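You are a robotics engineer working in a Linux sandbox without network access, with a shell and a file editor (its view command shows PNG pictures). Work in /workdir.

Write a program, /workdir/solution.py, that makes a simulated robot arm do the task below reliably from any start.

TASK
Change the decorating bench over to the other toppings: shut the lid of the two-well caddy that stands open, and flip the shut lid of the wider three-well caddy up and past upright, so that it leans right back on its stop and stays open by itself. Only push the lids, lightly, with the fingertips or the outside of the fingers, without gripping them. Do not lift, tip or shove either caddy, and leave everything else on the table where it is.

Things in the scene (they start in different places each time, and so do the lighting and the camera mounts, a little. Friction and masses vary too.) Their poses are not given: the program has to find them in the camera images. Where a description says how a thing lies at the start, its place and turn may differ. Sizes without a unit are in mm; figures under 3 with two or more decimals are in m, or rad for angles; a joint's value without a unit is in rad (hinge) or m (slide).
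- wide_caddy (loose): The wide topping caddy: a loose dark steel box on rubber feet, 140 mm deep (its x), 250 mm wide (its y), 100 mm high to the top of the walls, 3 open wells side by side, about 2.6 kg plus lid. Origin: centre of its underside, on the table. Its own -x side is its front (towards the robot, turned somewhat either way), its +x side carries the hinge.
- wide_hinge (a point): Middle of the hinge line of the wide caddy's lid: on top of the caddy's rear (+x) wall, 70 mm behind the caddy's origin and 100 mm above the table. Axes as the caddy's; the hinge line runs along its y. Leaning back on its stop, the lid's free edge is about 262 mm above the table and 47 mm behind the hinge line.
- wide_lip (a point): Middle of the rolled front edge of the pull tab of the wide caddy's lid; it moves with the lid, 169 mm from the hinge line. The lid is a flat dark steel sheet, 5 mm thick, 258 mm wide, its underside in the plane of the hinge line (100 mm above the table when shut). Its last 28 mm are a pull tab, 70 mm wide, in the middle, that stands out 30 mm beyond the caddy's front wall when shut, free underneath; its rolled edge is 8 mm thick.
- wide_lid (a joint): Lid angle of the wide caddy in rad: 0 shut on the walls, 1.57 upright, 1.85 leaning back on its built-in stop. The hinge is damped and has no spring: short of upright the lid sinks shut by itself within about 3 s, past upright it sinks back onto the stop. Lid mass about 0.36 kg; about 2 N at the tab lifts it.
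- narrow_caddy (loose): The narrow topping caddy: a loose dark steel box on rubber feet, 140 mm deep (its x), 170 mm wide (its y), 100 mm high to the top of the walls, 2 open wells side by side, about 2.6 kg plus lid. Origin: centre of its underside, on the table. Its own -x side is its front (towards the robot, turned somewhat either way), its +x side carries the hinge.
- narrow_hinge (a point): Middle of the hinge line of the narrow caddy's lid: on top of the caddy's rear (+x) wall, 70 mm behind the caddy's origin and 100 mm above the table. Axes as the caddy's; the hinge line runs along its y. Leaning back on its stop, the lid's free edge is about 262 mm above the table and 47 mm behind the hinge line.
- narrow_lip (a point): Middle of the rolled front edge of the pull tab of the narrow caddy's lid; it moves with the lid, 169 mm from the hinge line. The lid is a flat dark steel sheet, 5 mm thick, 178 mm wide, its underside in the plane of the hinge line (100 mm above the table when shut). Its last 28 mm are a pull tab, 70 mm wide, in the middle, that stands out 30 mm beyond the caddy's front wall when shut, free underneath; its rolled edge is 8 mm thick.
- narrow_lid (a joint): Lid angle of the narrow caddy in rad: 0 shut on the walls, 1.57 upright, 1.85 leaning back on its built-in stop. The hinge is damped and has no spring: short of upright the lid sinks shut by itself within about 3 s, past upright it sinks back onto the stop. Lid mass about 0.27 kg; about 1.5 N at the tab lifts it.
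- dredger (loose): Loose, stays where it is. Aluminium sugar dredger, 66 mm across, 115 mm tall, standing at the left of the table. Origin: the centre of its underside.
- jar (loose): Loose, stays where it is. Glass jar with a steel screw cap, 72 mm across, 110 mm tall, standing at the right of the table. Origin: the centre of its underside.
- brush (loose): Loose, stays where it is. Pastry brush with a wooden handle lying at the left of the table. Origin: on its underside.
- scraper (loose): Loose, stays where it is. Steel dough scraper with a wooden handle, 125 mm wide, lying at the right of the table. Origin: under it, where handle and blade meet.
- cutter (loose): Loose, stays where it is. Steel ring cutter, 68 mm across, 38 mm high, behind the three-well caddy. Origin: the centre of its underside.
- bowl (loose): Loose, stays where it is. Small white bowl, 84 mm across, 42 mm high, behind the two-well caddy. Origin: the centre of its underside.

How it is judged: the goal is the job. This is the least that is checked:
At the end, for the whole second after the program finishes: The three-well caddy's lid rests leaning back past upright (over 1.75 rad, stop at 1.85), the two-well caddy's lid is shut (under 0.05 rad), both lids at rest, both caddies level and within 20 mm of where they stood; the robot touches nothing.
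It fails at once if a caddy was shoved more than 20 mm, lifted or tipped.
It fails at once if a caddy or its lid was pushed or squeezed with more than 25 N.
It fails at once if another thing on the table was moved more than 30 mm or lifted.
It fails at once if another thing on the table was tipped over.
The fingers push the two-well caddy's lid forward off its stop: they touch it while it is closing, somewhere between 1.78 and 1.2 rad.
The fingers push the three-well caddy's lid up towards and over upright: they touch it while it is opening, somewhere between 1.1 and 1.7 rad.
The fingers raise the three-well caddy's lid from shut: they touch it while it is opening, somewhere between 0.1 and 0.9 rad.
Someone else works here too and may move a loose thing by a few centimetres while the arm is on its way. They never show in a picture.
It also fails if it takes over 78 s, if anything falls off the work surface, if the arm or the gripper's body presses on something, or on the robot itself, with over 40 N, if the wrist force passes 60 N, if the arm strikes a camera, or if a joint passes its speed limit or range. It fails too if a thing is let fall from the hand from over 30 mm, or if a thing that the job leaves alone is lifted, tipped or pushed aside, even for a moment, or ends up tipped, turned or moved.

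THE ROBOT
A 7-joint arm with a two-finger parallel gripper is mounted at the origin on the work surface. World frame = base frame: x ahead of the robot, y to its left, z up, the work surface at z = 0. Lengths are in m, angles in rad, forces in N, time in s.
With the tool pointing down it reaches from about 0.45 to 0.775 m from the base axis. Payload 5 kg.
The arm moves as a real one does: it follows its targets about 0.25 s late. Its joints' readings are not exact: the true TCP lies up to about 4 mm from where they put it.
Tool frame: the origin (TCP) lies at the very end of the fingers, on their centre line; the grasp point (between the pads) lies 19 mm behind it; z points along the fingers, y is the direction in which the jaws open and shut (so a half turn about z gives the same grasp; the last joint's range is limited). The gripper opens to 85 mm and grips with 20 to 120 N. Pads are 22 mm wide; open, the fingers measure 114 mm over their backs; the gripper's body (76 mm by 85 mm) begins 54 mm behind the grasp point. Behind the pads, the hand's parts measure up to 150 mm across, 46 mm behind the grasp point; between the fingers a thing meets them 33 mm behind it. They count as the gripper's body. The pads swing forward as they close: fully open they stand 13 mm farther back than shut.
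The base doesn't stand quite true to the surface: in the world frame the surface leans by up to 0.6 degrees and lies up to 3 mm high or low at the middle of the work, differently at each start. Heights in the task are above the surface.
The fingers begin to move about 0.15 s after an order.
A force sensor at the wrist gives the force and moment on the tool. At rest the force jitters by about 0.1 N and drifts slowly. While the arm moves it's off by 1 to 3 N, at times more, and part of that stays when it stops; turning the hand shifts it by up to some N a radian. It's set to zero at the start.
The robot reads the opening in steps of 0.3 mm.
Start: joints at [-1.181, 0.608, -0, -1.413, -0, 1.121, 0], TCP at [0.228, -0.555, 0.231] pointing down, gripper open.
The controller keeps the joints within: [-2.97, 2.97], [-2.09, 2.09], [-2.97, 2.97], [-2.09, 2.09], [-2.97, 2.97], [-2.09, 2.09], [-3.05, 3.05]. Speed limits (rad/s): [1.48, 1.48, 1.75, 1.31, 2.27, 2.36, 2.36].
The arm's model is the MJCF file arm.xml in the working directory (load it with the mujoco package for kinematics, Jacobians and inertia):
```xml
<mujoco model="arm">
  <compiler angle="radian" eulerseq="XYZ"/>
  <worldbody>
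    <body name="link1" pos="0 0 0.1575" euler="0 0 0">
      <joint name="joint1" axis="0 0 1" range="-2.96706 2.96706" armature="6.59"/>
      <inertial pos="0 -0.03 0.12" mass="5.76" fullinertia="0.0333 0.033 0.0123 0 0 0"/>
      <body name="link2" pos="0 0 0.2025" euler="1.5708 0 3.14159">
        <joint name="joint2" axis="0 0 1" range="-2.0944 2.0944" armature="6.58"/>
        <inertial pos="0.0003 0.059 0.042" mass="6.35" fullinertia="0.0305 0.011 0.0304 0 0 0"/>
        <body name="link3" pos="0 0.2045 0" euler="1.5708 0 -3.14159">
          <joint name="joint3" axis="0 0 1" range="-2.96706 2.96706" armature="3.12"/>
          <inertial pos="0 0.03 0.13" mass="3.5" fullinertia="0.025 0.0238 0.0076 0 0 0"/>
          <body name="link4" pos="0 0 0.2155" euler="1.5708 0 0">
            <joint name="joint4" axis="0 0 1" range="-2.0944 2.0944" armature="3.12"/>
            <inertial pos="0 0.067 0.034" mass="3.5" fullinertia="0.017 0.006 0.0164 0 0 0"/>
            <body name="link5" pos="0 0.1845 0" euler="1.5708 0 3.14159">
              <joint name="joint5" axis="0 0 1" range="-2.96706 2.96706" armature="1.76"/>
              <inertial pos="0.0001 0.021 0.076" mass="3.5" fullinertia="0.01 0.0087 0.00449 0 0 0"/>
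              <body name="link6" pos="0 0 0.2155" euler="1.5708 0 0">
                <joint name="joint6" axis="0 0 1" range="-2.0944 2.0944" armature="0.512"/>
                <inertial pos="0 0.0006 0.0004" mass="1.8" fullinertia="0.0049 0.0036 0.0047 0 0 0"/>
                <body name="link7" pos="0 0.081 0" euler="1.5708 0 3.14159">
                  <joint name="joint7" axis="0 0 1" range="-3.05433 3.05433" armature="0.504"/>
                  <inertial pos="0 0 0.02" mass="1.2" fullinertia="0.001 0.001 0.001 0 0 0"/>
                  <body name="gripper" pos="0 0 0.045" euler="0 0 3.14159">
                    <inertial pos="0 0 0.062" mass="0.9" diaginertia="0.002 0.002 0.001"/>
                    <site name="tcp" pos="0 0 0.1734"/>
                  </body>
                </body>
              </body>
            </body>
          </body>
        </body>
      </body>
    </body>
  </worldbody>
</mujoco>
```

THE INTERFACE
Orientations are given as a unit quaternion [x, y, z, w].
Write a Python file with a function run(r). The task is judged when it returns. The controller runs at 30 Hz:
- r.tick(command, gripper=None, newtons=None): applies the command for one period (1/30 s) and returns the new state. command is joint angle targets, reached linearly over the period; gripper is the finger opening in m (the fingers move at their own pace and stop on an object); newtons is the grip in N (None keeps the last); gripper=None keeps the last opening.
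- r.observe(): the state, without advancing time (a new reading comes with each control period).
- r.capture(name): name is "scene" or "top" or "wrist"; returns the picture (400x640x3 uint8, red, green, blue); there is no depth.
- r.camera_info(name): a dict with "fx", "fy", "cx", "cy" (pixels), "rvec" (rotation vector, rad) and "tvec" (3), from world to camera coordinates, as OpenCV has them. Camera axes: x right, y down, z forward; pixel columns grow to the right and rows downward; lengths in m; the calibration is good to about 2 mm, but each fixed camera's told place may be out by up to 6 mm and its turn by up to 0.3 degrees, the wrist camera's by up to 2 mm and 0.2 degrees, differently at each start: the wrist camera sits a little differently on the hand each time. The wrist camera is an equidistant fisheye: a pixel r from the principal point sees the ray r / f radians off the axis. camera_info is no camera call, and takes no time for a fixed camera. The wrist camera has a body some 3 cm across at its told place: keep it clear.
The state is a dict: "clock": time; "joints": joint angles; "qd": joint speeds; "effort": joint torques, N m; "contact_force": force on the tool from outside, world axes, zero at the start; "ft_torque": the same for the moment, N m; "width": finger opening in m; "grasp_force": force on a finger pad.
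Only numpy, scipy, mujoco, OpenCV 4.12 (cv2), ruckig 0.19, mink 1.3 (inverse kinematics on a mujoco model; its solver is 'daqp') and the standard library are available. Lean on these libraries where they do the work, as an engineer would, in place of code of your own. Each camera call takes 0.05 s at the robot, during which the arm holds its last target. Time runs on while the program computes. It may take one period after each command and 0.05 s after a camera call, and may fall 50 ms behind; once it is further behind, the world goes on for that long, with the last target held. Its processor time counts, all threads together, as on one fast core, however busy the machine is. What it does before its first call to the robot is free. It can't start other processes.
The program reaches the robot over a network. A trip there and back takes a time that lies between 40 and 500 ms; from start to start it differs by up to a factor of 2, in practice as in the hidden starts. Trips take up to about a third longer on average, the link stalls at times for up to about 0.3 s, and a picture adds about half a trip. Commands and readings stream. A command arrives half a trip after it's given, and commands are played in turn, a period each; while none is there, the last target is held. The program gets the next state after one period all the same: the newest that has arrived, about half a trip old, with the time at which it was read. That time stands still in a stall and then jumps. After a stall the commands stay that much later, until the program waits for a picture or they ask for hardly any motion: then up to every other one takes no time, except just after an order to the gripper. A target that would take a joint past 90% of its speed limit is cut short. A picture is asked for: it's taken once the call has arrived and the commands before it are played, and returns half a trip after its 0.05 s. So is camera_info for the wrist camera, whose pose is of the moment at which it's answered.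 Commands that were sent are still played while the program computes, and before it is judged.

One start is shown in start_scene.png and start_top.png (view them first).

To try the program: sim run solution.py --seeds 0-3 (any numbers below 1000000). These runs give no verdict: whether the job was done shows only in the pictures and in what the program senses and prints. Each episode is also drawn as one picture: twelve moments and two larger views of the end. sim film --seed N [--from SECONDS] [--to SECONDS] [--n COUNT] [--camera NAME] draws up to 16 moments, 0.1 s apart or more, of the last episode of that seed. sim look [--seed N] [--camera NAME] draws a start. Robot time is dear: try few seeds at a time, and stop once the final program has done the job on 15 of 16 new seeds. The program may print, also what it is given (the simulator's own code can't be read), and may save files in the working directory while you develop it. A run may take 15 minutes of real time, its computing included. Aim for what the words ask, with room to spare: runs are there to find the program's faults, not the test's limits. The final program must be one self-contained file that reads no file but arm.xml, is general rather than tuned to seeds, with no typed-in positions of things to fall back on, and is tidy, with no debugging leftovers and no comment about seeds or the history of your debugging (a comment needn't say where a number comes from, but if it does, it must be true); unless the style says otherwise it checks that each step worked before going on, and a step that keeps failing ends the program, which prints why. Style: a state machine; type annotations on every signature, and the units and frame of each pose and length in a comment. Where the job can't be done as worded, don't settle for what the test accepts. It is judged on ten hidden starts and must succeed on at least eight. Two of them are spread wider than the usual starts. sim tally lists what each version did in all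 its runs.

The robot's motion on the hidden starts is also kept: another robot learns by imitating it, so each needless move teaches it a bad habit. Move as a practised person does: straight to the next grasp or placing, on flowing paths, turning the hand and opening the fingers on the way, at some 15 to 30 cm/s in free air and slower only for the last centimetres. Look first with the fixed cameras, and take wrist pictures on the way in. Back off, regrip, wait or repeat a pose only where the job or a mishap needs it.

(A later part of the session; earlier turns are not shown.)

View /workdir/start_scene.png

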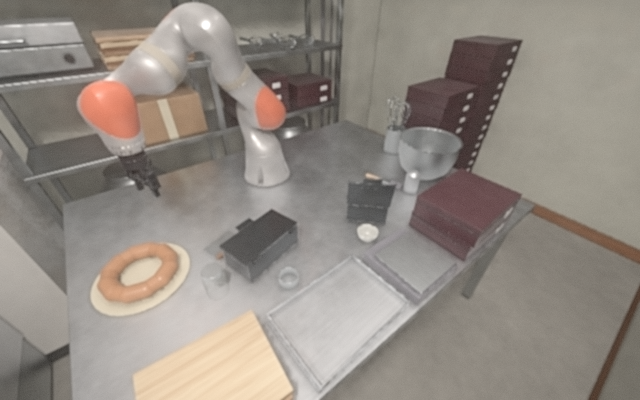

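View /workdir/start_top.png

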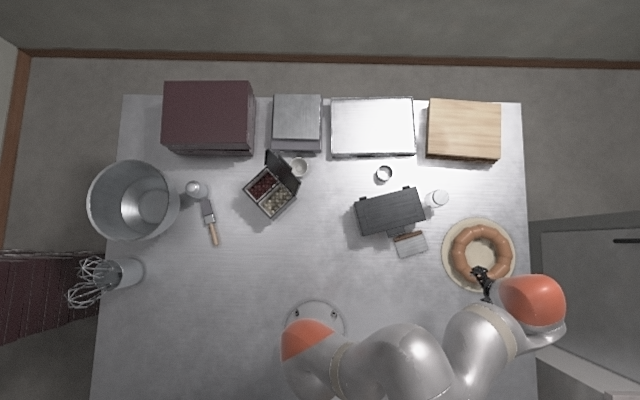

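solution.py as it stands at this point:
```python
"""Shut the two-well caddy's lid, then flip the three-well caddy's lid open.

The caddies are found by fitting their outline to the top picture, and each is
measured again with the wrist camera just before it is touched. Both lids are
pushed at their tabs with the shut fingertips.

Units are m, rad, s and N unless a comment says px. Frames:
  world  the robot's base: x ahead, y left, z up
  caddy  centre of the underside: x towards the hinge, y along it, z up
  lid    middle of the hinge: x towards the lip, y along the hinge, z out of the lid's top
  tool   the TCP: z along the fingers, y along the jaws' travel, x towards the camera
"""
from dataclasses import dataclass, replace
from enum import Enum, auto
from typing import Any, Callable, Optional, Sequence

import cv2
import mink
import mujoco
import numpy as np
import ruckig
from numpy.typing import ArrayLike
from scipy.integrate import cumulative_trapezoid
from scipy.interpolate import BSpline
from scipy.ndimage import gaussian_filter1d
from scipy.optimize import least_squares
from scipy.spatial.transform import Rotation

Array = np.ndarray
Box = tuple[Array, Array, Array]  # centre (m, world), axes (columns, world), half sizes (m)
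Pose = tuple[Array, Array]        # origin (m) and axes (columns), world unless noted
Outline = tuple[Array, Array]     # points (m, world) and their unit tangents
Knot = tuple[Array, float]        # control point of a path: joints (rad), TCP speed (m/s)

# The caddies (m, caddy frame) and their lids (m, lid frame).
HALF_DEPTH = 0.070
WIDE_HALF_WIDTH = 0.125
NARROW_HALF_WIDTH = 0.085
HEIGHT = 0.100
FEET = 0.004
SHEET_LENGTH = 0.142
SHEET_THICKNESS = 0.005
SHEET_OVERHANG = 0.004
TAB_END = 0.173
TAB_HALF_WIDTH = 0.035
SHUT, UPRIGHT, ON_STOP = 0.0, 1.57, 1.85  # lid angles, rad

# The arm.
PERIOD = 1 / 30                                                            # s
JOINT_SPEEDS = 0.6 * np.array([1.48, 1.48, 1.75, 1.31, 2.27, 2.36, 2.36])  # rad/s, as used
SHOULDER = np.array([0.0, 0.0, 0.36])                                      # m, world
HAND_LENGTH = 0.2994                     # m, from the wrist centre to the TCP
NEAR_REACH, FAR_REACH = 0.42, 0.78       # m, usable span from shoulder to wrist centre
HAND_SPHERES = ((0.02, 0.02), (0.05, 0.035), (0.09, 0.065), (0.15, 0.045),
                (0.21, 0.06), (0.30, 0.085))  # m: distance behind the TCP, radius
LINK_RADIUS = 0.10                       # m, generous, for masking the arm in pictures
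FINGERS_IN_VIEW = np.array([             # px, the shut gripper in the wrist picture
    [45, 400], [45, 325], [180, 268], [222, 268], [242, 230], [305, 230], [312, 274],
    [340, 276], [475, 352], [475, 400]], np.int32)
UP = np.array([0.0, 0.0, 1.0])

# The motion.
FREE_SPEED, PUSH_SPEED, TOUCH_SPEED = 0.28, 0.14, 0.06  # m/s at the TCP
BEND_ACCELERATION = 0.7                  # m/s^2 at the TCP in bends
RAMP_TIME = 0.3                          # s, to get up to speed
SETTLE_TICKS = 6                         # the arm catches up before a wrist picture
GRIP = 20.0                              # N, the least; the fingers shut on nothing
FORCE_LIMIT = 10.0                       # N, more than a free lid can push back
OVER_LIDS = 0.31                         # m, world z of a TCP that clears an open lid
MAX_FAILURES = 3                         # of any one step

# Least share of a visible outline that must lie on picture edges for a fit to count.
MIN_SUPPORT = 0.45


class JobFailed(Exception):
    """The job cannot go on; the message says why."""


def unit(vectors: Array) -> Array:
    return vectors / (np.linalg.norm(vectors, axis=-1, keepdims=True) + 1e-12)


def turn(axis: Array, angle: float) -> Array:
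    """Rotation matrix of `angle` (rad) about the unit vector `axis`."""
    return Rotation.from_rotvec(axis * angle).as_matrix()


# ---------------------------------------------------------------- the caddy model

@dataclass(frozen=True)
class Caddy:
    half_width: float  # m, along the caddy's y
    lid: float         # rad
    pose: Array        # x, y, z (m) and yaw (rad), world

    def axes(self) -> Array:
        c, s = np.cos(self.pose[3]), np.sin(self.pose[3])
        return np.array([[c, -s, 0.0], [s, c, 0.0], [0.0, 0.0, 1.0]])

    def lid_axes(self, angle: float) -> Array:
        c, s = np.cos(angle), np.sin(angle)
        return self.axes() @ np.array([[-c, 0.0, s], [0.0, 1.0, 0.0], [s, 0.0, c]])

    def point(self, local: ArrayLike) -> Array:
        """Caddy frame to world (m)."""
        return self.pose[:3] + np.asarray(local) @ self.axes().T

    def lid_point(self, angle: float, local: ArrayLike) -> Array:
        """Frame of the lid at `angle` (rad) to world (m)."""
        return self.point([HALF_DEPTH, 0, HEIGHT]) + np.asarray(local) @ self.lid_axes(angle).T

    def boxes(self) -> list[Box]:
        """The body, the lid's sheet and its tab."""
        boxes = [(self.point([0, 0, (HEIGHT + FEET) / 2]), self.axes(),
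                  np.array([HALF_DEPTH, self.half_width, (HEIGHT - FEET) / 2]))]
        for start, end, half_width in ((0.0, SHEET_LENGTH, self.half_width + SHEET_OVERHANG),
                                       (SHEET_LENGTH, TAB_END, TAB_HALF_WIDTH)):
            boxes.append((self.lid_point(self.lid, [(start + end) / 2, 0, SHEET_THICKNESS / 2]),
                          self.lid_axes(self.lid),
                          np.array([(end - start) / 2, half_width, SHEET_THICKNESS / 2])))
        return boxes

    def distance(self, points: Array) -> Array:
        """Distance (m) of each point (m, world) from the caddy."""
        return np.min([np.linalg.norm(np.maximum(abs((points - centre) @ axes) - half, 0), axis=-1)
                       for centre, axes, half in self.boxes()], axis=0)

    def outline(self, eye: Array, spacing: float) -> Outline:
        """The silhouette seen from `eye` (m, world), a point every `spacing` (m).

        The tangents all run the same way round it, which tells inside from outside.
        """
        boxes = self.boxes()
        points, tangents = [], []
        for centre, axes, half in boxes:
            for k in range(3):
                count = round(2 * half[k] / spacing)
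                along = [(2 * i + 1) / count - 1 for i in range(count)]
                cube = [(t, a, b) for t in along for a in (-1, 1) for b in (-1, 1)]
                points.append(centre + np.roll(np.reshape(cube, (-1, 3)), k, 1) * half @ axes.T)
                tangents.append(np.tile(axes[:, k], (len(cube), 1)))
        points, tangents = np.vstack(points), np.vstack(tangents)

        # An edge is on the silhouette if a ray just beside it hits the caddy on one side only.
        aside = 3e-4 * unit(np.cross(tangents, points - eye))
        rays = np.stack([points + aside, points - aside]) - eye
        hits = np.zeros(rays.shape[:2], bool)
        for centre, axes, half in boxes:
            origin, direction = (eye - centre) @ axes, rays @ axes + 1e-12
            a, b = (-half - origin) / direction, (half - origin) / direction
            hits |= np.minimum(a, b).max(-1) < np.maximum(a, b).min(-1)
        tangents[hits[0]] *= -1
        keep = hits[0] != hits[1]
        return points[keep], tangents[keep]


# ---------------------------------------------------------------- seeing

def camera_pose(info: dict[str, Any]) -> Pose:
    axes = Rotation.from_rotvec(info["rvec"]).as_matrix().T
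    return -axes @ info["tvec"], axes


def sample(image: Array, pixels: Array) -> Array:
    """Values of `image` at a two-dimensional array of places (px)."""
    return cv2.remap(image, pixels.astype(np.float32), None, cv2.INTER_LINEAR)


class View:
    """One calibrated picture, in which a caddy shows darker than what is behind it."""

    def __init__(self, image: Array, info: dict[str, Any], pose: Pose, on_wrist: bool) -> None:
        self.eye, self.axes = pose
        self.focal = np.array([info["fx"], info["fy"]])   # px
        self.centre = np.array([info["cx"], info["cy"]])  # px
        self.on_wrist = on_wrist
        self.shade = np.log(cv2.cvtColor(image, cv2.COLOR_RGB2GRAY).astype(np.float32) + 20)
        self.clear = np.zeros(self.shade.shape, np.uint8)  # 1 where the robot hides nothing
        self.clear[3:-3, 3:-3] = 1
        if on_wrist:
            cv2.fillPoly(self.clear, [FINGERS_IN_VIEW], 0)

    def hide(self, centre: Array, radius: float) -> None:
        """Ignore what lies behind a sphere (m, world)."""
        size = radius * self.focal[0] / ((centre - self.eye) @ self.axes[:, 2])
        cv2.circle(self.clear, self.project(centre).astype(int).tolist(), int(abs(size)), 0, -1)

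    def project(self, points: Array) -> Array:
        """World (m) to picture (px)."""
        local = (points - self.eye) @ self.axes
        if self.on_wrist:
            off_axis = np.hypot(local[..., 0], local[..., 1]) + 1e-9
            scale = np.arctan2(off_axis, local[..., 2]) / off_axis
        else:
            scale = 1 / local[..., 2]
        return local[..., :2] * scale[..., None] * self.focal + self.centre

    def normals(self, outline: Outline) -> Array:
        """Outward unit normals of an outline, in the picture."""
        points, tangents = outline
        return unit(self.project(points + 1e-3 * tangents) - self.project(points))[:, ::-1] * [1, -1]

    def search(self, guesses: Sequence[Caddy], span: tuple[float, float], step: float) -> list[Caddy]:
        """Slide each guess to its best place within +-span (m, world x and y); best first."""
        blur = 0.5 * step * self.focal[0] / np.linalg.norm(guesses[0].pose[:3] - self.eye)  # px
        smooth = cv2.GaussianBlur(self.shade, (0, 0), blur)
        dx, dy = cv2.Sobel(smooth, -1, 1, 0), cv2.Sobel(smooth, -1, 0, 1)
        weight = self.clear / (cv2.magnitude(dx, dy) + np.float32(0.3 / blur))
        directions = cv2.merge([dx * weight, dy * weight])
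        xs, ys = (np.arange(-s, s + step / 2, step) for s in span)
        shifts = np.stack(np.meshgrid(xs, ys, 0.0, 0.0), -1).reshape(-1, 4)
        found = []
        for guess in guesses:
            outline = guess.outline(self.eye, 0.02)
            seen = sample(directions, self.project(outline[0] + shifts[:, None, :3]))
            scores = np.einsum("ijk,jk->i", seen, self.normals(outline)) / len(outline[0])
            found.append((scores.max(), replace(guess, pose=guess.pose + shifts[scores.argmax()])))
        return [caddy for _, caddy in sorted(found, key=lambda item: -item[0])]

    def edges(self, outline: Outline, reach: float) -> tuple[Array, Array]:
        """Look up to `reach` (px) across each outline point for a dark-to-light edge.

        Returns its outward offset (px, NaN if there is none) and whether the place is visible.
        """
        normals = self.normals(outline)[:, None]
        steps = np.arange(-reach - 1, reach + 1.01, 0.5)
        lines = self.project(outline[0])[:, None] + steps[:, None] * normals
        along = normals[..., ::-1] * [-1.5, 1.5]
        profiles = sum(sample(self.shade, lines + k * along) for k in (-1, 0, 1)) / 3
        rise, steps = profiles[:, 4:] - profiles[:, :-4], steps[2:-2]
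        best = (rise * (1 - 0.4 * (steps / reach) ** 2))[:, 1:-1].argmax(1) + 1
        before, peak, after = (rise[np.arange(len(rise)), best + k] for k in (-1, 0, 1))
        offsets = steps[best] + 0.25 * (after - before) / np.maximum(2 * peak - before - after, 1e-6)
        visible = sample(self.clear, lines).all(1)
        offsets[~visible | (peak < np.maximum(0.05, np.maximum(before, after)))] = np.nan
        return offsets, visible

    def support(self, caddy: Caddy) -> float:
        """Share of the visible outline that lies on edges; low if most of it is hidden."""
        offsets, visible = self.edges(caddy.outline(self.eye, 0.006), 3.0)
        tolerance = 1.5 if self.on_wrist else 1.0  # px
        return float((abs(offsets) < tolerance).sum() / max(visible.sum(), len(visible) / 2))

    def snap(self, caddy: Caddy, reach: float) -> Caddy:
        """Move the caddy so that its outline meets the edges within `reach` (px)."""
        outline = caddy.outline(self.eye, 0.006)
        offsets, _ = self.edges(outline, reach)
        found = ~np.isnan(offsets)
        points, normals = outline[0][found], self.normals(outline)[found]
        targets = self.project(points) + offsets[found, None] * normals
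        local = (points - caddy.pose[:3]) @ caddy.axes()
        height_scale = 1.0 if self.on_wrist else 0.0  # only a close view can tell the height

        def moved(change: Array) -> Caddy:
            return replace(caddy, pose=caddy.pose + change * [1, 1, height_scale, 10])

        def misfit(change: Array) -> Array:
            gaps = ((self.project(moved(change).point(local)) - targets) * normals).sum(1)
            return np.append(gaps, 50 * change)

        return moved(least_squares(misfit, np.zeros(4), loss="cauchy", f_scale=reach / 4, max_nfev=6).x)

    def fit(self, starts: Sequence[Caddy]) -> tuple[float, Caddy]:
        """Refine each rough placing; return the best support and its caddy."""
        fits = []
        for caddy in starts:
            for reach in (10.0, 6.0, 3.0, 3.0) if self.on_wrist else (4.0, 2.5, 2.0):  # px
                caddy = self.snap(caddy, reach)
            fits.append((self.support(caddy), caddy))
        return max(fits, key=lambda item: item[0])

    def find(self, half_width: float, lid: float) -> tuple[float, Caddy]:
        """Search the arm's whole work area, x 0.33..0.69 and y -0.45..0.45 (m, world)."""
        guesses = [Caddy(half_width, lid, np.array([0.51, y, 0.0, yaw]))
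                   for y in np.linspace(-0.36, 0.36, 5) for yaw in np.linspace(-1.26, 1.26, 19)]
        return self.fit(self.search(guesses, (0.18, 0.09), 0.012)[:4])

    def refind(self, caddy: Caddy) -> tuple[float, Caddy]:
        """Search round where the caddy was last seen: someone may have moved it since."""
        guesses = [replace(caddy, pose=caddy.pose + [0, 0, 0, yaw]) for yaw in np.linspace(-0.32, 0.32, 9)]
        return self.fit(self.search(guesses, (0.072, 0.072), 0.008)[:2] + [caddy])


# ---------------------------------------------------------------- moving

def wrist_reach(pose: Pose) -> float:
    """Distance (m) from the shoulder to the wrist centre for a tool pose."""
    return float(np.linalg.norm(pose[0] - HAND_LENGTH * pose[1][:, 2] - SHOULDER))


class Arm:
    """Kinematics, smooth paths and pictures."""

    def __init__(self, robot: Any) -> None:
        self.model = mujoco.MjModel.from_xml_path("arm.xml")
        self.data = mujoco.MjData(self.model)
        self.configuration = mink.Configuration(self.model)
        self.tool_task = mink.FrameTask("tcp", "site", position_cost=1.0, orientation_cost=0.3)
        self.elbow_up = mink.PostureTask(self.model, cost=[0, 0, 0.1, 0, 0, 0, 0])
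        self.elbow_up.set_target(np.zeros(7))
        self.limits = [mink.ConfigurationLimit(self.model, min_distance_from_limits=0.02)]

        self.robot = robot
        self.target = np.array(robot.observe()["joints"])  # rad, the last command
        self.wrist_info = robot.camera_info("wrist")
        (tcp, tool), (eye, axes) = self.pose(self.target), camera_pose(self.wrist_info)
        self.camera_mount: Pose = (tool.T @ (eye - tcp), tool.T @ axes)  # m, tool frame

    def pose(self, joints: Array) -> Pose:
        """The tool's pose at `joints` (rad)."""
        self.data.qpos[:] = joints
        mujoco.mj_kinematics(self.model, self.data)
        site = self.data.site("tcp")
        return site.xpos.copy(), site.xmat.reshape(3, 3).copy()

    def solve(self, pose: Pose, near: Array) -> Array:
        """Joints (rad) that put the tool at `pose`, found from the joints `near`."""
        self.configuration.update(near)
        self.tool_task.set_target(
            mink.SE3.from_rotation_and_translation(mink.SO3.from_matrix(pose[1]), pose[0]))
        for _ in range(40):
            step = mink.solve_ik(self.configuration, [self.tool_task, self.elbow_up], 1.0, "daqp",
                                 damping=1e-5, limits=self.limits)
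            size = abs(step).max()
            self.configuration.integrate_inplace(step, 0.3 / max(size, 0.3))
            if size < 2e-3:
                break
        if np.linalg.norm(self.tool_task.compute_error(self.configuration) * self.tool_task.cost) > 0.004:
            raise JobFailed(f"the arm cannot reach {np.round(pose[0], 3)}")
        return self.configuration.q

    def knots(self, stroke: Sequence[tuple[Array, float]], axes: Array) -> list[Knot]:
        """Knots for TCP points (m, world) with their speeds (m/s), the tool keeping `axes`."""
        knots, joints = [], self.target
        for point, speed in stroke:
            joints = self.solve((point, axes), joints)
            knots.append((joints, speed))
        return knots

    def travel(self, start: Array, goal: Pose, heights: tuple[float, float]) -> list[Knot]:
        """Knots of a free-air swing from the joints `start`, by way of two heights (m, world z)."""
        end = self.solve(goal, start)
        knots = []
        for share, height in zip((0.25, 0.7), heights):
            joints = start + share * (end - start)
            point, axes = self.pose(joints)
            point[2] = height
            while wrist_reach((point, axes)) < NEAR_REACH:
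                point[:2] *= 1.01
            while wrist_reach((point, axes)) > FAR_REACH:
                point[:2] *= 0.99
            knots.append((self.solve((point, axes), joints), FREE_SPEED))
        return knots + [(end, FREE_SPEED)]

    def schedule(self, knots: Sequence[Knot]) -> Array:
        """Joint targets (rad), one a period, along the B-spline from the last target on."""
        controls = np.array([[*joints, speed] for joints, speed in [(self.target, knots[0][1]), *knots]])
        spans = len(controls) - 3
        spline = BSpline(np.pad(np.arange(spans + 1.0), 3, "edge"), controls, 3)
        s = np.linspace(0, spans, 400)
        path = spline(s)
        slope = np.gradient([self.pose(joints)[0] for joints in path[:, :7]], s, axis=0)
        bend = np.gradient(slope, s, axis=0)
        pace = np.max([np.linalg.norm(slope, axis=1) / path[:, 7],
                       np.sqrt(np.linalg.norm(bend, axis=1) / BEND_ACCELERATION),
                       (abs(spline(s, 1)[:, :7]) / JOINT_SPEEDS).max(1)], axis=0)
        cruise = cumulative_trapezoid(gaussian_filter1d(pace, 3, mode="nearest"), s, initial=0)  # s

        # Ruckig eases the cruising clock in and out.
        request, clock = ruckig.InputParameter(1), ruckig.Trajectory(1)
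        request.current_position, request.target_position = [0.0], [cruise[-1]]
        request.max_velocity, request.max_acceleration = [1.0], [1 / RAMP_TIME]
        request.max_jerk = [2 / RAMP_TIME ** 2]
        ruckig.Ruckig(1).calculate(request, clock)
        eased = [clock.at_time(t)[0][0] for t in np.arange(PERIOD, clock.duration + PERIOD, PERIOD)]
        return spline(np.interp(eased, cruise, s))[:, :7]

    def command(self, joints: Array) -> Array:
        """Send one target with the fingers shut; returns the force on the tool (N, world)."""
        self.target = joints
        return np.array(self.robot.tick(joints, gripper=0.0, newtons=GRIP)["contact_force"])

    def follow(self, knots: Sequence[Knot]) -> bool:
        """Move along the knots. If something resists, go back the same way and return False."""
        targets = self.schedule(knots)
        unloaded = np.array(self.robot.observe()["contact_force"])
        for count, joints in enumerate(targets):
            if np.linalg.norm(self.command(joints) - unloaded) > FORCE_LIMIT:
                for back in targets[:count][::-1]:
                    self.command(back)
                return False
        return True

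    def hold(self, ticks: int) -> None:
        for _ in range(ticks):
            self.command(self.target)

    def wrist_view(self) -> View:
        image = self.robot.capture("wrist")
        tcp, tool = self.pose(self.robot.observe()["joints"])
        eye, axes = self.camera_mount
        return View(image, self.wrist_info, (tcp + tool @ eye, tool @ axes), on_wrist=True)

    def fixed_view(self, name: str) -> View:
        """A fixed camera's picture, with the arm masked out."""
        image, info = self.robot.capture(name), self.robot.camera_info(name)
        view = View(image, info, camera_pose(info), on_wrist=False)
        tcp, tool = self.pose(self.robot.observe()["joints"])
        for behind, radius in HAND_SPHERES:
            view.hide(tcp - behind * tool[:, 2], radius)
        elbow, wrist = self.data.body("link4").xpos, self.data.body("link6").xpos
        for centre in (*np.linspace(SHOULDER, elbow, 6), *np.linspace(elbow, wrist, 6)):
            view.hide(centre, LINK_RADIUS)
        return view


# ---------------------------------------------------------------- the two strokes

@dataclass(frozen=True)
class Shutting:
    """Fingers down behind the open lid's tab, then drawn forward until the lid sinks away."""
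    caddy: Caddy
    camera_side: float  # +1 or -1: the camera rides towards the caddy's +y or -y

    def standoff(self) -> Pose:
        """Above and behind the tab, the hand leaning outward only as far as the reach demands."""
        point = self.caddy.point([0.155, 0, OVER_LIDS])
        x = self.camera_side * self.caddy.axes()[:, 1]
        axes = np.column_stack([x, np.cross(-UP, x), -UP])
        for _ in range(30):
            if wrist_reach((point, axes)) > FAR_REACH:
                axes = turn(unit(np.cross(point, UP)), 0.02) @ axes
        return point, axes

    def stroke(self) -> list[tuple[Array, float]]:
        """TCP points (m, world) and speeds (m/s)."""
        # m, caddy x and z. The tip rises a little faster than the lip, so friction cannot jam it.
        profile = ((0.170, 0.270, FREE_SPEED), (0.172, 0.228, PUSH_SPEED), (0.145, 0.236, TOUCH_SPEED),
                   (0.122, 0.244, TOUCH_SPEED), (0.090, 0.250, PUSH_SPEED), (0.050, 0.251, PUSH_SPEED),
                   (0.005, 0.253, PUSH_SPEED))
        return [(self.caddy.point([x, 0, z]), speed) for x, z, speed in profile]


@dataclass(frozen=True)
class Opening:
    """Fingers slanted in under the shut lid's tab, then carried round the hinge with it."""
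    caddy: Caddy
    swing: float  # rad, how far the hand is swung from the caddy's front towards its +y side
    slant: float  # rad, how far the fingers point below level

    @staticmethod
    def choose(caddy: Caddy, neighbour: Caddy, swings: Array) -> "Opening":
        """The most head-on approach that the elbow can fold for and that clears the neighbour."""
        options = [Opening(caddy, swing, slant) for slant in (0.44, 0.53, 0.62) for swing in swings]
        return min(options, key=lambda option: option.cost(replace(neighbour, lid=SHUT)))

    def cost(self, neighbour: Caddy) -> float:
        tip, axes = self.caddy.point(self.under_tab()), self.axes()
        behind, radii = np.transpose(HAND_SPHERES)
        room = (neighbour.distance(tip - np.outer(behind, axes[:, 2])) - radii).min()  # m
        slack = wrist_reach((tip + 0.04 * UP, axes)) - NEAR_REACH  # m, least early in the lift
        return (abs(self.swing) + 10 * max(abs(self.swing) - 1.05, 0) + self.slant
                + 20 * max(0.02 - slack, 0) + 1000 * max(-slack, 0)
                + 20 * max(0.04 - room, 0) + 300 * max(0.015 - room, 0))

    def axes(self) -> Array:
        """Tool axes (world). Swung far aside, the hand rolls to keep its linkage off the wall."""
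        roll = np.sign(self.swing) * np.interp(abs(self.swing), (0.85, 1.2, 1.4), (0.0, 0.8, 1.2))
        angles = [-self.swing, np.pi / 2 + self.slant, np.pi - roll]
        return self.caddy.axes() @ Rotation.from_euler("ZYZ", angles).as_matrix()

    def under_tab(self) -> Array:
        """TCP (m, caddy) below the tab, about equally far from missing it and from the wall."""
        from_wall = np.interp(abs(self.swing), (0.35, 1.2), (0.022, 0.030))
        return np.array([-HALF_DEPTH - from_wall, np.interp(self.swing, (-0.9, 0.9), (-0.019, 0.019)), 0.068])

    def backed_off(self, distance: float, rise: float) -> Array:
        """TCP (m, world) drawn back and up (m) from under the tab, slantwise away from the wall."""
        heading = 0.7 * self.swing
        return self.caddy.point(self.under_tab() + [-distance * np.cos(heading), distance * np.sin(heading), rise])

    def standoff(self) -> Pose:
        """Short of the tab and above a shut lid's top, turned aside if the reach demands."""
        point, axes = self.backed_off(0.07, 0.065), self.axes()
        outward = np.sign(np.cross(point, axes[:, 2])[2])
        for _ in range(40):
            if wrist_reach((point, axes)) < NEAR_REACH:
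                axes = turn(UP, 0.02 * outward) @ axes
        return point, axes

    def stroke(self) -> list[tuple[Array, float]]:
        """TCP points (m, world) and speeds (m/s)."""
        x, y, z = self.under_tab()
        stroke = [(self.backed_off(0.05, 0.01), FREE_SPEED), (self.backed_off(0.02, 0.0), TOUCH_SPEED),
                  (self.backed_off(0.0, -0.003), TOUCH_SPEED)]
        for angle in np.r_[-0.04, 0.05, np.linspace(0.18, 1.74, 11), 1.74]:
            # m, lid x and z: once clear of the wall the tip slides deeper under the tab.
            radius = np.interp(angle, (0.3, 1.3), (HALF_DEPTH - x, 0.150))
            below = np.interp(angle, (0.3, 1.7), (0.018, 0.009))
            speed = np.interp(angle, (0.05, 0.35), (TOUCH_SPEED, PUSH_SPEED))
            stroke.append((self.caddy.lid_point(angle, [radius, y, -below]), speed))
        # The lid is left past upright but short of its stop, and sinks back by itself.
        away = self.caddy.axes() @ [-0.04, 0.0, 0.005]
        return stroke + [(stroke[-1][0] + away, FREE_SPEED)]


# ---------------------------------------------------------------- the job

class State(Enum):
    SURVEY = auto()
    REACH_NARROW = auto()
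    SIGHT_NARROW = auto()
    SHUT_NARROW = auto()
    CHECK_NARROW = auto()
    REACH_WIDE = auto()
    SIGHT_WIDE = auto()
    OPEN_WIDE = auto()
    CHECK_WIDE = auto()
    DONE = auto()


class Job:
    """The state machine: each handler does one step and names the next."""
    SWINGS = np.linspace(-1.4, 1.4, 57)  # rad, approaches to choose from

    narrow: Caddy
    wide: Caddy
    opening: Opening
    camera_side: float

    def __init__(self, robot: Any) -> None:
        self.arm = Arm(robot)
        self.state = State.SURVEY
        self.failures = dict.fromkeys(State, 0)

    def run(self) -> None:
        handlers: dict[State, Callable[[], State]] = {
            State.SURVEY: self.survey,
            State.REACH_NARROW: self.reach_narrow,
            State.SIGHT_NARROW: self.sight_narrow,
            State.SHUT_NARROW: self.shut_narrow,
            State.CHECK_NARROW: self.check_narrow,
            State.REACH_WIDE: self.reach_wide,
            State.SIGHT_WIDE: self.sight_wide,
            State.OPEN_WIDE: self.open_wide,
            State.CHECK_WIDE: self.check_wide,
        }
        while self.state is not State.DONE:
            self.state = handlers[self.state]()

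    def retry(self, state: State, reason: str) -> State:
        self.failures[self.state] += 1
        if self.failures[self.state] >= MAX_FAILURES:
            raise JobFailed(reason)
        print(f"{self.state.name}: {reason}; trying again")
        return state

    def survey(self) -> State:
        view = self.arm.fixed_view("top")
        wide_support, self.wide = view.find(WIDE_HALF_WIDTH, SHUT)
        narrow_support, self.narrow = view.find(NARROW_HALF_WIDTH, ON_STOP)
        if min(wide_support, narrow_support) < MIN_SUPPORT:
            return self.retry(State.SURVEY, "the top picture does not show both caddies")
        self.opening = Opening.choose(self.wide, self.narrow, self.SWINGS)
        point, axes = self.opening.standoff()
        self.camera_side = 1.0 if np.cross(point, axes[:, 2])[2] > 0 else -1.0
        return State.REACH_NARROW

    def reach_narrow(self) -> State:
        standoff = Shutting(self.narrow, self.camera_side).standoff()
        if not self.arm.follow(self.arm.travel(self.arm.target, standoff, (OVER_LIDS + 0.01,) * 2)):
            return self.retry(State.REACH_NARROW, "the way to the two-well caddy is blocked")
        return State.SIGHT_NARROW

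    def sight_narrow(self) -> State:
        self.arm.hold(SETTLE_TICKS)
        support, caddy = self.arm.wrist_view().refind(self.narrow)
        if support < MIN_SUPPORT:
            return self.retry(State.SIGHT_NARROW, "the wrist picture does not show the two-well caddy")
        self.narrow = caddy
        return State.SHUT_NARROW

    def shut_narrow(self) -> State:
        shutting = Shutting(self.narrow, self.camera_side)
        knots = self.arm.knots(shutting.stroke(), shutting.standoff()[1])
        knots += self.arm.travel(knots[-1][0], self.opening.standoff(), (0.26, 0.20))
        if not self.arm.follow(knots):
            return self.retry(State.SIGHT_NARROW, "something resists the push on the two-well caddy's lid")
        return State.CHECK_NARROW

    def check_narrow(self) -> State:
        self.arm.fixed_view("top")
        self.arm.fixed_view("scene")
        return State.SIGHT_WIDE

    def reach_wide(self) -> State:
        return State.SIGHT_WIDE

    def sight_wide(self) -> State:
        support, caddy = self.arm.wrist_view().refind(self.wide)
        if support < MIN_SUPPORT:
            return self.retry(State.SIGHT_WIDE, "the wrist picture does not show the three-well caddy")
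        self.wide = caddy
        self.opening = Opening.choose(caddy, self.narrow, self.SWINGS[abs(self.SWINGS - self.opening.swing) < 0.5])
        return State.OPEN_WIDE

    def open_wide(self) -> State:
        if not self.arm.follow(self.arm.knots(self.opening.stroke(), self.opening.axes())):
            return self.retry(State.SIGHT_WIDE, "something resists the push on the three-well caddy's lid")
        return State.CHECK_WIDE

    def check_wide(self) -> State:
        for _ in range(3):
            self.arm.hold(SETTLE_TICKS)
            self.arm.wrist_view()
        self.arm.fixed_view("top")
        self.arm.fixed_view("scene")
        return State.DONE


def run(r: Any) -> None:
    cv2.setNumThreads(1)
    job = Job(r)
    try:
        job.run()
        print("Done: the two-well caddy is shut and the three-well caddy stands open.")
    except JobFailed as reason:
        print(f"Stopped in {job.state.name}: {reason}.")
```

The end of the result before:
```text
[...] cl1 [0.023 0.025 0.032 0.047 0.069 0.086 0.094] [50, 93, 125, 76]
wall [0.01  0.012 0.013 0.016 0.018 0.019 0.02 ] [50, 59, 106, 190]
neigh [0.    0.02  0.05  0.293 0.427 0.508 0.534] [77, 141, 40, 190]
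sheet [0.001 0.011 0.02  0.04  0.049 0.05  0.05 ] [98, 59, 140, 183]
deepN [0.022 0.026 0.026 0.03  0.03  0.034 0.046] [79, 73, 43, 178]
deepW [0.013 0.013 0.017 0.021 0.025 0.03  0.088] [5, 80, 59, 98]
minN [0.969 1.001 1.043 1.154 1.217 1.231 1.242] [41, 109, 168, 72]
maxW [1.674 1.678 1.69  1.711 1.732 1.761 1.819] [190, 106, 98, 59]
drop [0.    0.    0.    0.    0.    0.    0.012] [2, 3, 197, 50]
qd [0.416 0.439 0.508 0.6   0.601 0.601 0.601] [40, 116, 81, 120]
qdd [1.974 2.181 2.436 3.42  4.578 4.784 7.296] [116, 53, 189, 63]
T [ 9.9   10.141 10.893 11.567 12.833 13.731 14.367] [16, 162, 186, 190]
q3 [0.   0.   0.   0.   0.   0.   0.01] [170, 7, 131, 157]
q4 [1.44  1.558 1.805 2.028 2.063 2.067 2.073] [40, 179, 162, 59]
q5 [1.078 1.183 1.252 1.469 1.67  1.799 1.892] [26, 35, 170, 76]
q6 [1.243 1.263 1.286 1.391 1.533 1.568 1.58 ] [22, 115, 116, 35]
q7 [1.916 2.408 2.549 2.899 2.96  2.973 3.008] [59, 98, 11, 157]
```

```bash
cd /workdir; cat > ed.py <<'E'
def sub(a,b,f='solution.py'):
    s=open(f).read(); assert s.count(a)==1,(s.count(a),a); open(f,'w').write(s.replace(a,b))
def between(a,b,new,f='solution.py'):
    s=open(f).read(); i=s.index(a); j=s.index(b,i); open(f,'w').write(s[:i]+new+s[j:])
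E
python - <<'E'
from ed import *
between('def wrist_reach','class Arm','''def bearing(point: Array) -> float:
    """Direction (rad) of a point (m, world) from the robot's base."""
    return float(np.arctan2(point[1], point[0]))


def wrist_centre(pose: Pose) -> Array:
    """Where the wrist is (m, world) for a tool pose."""
    return pose[0] - HAND_LENGTH * pose[1][:, 2]


def wrist_reach(pose: Pose) -> float:
    """Distance (m) from the shoulder to the wrist for a tool pose."""
    return float(np.linalg.norm(wrist_centre(pose) - SHOULDER))


''')
sub("end = self.solve(goal, start)","end = self.solve(goal, np.r_[bearing(wrist_centre(goal)), start[1:]])")
sub('''        x = self.camera_side * self.caddy.axes()[:, 1]
''','''        heading = np.clip(self.caddy.pose[3], bearing(point) - 0.6, bearing(point) + 0.6)  # rad
        x = self.camera_side * turn(UP, heading)[:, 1]
''')
between('    def axes(self) -> Array:\n        """Tool axes','        angles = [','''    def side(self) -> float:
        """+1 if the fingers point to the left as seen from the robot's base, else -1."""
        return 1.0 if self.caddy.pose[3] - self.swing > bearing(self.caddy.point(self.under_tab())) else -1.0

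    def axes(self) -> Array:
        """Tool axes (world). A roll spares the last joint and keeps the linkage off the wall."""
        roll = self.side() * np.interp(abs(self.swing), (0.85, 1.2, 1.4), (0.35, 0.8, 1.3))  # rad
''')
sub("np.pi - roll]","np.pi + roll]")
sub('''        outward = np.sign(np.cross(point, axes[:, 2])[2])
''','')
sub("0.02 * outward","0.02 * self.side()")
sub('''        point, axes = self.opening.standoff()
        self.camera_side = 1.0 if np.cross(point, axes[:, 2])[2] > 0 else -1.0
''','')
sub('''    camera_side: float

''','\n')
s=open('solution.py').read().replace("self.narrow, self.camera_side)","self.narrow, self.opening.side())");open('solution.py','w').write(s)
sub("(0.018, 0.009))","(0.018, 0.005 + 0.006 * abs(self.swing)))")
E
export OMP_NUM_THREADS=1 OPENBLAS_NUM_THREADS=1; python kin.py 200
```

```text
0 the arm cannot reach [0.438 0.108 0.203] (array([ 0.469,  0.071,  0.   , -0.87 ]), array([ 0.543, -0.336,  0.   ,  0.192]), array([ 0., -0.,  0.,  0.]), array([ 0., -0.,  0., -0.]), array([-0.003,  0.001, -0.002,  0.   ]))
114 the arm cannot reach [ 0.386 -0.215  0.219] (array([ 0.446, -0.181,  0.   ,  0.367]), array([ 0.502,  0.261,  0.   , -0.117]), array([-0.036, -0.017,  0.   ,  0.118]), array([ 0.,  0.,  0., -0.]), array([-0.002, -0.001,  0.003,  0.   ]))
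163 the arm cannot reach [ 0.401 -0.233  0.219] (array([ 0.425, -0.219,  0.   ,  0.537]), array([ 0.43 ,  0.221,  0.   , -0.236]), array([0., 0., 0., 0.]), array([ 0., -0.,  0.,  0.]), array([-0.001,  0.001,  0.002,  0.   ]))
swing [-1.35  -1.054 -0.8    0.     0.65   0.958  1.15 ] [59, 98, 26, 169]
slant [0.44 0.44 0.44 0.44 0.53 0.62 0.62] [1, 2, 165, 180]
cl0 [0.04  0.042 0.043 0.048 0.056 0.077 0.079] [178, 59, 54, 79]
cl1 [0.023 0.024 0.031 0.047 0.071 0.087 0.096] [50, 93, 76, 132]
wall [0.01  0.012 0.013 0.015 0.018 0.019 0.02 ] [50, 49, 188, 74]
neigh [0.    0.014 0.051 0.298 0.44  0.511 0.536] [77, 141, 154, 190]
sheet [0.001 0.013 0.021 0.04  0.049 0.05  0.05 ] [98, 59, 53, 29]
deepN [0.022 0.026 0.026 0.03  0.03  0.038 0.05 ] [58, 73, 43, 6]
deepW [0.013 0.013 0.016 0.018 0.025 0.03  0.088] [23, 32, 59, 98]
minN [0.969 0.996 1.027 1.139 1.21  1.22  1.233] [41, 109, 158, 72]
maxW [1.695 1.705 1.712 1.726 1.741 1.748 1.763] [74, 188, 50, 59]
drop [0.    0.    0.    0.    0.    0.    0.001] [1, 2, 198, 59]
qd [0.416 0.435 0.502 0.6   0.601 0.601 0.601] [40, 131, 103, 120]
qdd [1.881 1.972 2.239 2.993 4.532 4.745 6.117] [183, 89, 63, 189]
T [ 9.9   10.225 10.84  11.7   13.447 14.269 14.5  ] [16, 162, 190, 61]
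q3 [0. 0. 0. 0. 0. 0. 0.] [170, 7, 131, 61]
q4 [1.441 1.562 1.833 2.028 2.062 2.067 2.074] [40, 179, 59, 6]
q5 [1.076 1.173 1.249 1.469 1.689 1.832 1.928] [26, 135, 76, 149]
q6 [1.243 1.266 1.292 1.411 1.536 1.569 1.643] [22, 115, 35, 135]
q7 [1.841 2.134 2.313 2.56  2.609 2.622 2.628] [59, 116, 170, 149]
```

```bash
cd /workdir; python - <<'E'
from ed import *
sub('''        slack = wrist_reach((tip + 0.04 * UP, axes)) - NEAR_REACH  # m, least early in the lift
''','''        slack = min(wrist_reach((self.lifting(angle), axes)) for angle in (0.3, 0.6, 0.9, 1.2)) - NEAR_REACH  # m
''')
between('''    def stroke(self) -> list[tuple[Array, float]]:
        """TCP points (m, world) and speeds (m/s)."""
        x, y, z''','        # The lid is left','''    def stroke(self) -> list[tuple[Array, float]]:
        """TCP points (m, world) and speeds (m/s)."""
        stroke = [(self.backed_off(0.05, 0.01), FREE_SPEED), (self.backed_off(0.02, 0.0), TOUCH_SPEED),
                  (self.backed_off(0.0, -0.003), TOUCH_SPEED)]
        stroke += [(self.lifting(angle), np.interp(angle, (0.05, 0.35), (TOUCH_SPEED, PUSH_SPEED)))
                   for angle in np.r_[-0.04, 0.05, np.linspace(0.18, 1.74, 11), 1.74]]
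''')
sub('''    def standoff(self) -> Pose:
        """Short''','''    def lifting(self, angle: float) -> Array:
        """TCP (m, world) that holds the lid at `angle` (rad); clear of the wall it slides in deeper."""
        x, y, _ = self.under_tab()
        radius = np.interp(angle, (0.3, 1.3), (HALF_DEPTH - x, 0.150))                 # m, lid x
        below = np.interp(angle, (0.3, 1.7), (0.018, 0.005 + 0.006 * abs(self.swing)))  # m, lid -z
        return self.caddy.lid_point(angle, [radius, y, -below])

    def standoff(self) -> Pose:
        """Short''')
between("        profile = (","        return [(self.caddy.point([x, 0, z])",'''        profile = ((0.170, 0.270, FREE_SPEED), (0.172, 0.231, PUSH_SPEED), (0.145, 0.239, TOUCH_SPEED),
                   (0.122, 0.247, TOUCH_SPEED), (0.090, 0.252, PUSH_SPEED), (0.050, 0.253, PUSH_SPEED),
                   (0.005, 0.255, PUSH_SPEED))
''')
E
cat > rec.txt <<'E'

# ---- development recorder
import pickle, time
_run = run
class _Rec:
    def __init__(s, r): s.r=r; s.ticks=[]; s.pics=[]; s.fits=[]
    def tick(s,q,**k): o=s.r.tick(q,**k); s.ticks.append((np.array(q),o)); return o
    def observe(s): return s.r.observe()
    def camera_info(s,n): return s.r.camera_info(n)
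    def capture(s,n): return s.r.capture(n)
def run(r):
    np.set_printoptions(precision=4,suppress=True)
    R=_Rec(r); vi=View.__init__; fit=View.fit
    def init(s,image,info,pose,on_wrist):
        vi(s,image,info,pose,on_wrist); s.k=len(R.pics); R.pics.append(dict(image=image,info=info,pose=pose,on_wrist=on_wrist,clear=s.clear,state=r.observe(),fits=[]))
    def f(s,st):
        o=fit(s,st); c=o[1]; R.pics[s.k]['fits'].append((o[0],c.half_width,c.lid,c.pose,st[-1].pose))
        print('t%.2f'%R.pics[s.k]['state']['clock'],'wrist' if s.on_wrist else 'fixed','W' if c.half_width>.1 else 'N','lid %.2f sup %.2f'%(c.lid,o[0]),c.pose); return o
    View.__init__=init; View.fit=f
    try: _run(R)
    finally:
        n='data/r%d.pkl'%(time.time()*10%1e7); print(n); pickle.dump((R.ticks,R.pics),open(n,'wb'))
E
export OMP_NUM_THREADS=1 OPENBLAS_NUM_THREADS=1; python kin.py 200; cat solution.py rec.txt > dev.py; sim run dev.py --seeds 0-1
```

```text
swing [-1.4   -1.101 -0.85   0.     0.7    0.952  1.2  ] [59, 98, 77, 169]
slant [0.44 0.44 0.44 0.44 0.53 0.62 0.62] [0, 1, 141, 165]
cl0 [0.04  0.042 0.043 0.048 0.056 0.077 0.079] [178, 59, 54, 79]
cl1 [0.02  0.024 0.031 0.046 0.07  0.086 0.096] [114, 50, 76, 132]
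wall [0.01  0.012 0.013 0.015 0.018 0.019 0.02 ] [50, 49, 187, 74]
neigh [0.    0.012 0.049 0.3   0.439 0.51  0.536] [77, 141, 154, 190]
sheet [0.001 0.009 0.021 0.04  0.049 0.05  0.05 ] [98, 59, 53, 29]
deepN [0.018 0.022 0.022 0.026 0.03  0.038 0.088] [73, 0, 178, 77]
deepW [0.013 0.013 0.014 0.018 0.025 0.03  0.088] [23, 17, 98, 59]
minN [0.394 1.012 1.044 1.153 1.214 1.229 1.238] [77, 41, 72, 158]
maxW [1.695 1.704 1.712 1.726 1.74  1.748 1.755] [74, 9, 79, 50]
drop [0. 0. 0. 0. 0. 0. 0.] [0, 1, 198, 199]
qd [0.419 0.435 0.503 0.6   0.601 0.601 0.601] [131, 40, 70, 81]
qdd [1.881 1.954 2.247 2.998 4.515 4.739 6.339] [183, 89, 63, 189]
T [ 9.867 10.231 10.83  11.683 13.437 14.3   14.5  ] [16, 162, 190, 61]
q3 [0. 0. 0. 0. 0. 0. 0.] [170, 7, 131, 61]
q4 [1.441 1.56  1.836 2.003 2.052 2.065 2.066] [40, 179, 191, 20]
q5 [1.077 1.169 1.221 1.422 1.637 1.805 1.928] [26, 135, 76, 149]
q6 [1.252 1.266 1.293 1.412 1.535 1.569 1.643] [115, 22, 35, 135]
q7 [1.683 2.135 2.293 2.545 2.591 2.602 2.628] [59, 98, 143, 149]
seed 0: ran (14.85 s, 0.41 s of it while the program computed)
  peaks (forces smoothed over 0.04 s; joint_speed as a share of its limit): {'wrist_N': 2.82, 'joint_speed': 0.6}
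  printed:
    t0.15 fixed W lid 0.00 sup 0.74 [ 0.5235  0.1328  0.     -0.0076]
    t0.15 fixed N lid 1.85 sup 0.88 [ 0.4696 -0.1225  0.      0.0131]
    t3.52 wrist N lid 1.85 sup 0.79 [ 0.458  -0.1188 -0.0088  0.0207]
    t8.02 wrist W lid 0.00 sup 0.83 [0.5164 0.1372 0.0032 0.0073]
    Done: the two-well caddy is shut and the three-well caddy stands open.
    data/r2166251.pkl
seed 1: ran (17.61 s, 0.53 s of it while the program computed)
  peaks (forces smoothed over 0.04 s; joint_speed as a share of its limit): {'wrist_N': 2.68, 'joint_speed': 0.56}
  printed:
    t0.13 fixed W lid 0.00 sup 0.93 [ 0.5222 -0.2575  0.      0.5603]
    t0.13 fixed N lid 1.85 sup 0.56 [0.4324 0.3017 0.     0.2863]
    t5.22 wrist N lid 1.85 sup 0.83 [0.4367 0.297  0.0003 0.2513]
    t10.77 wrist W lid 0.00 sup 0.88 [ 0.5262 -0.2656 -0.0022  0.5603]
    Done: the two-well caddy is shut and the three-well caddy stands open.
    data/r2166276.pkl
seed 0 drawn, picture: /workdir/pics/film_7_0.png
seed 1 drawn, picture: /workdir/pics/film_7_1.png
2 run
```

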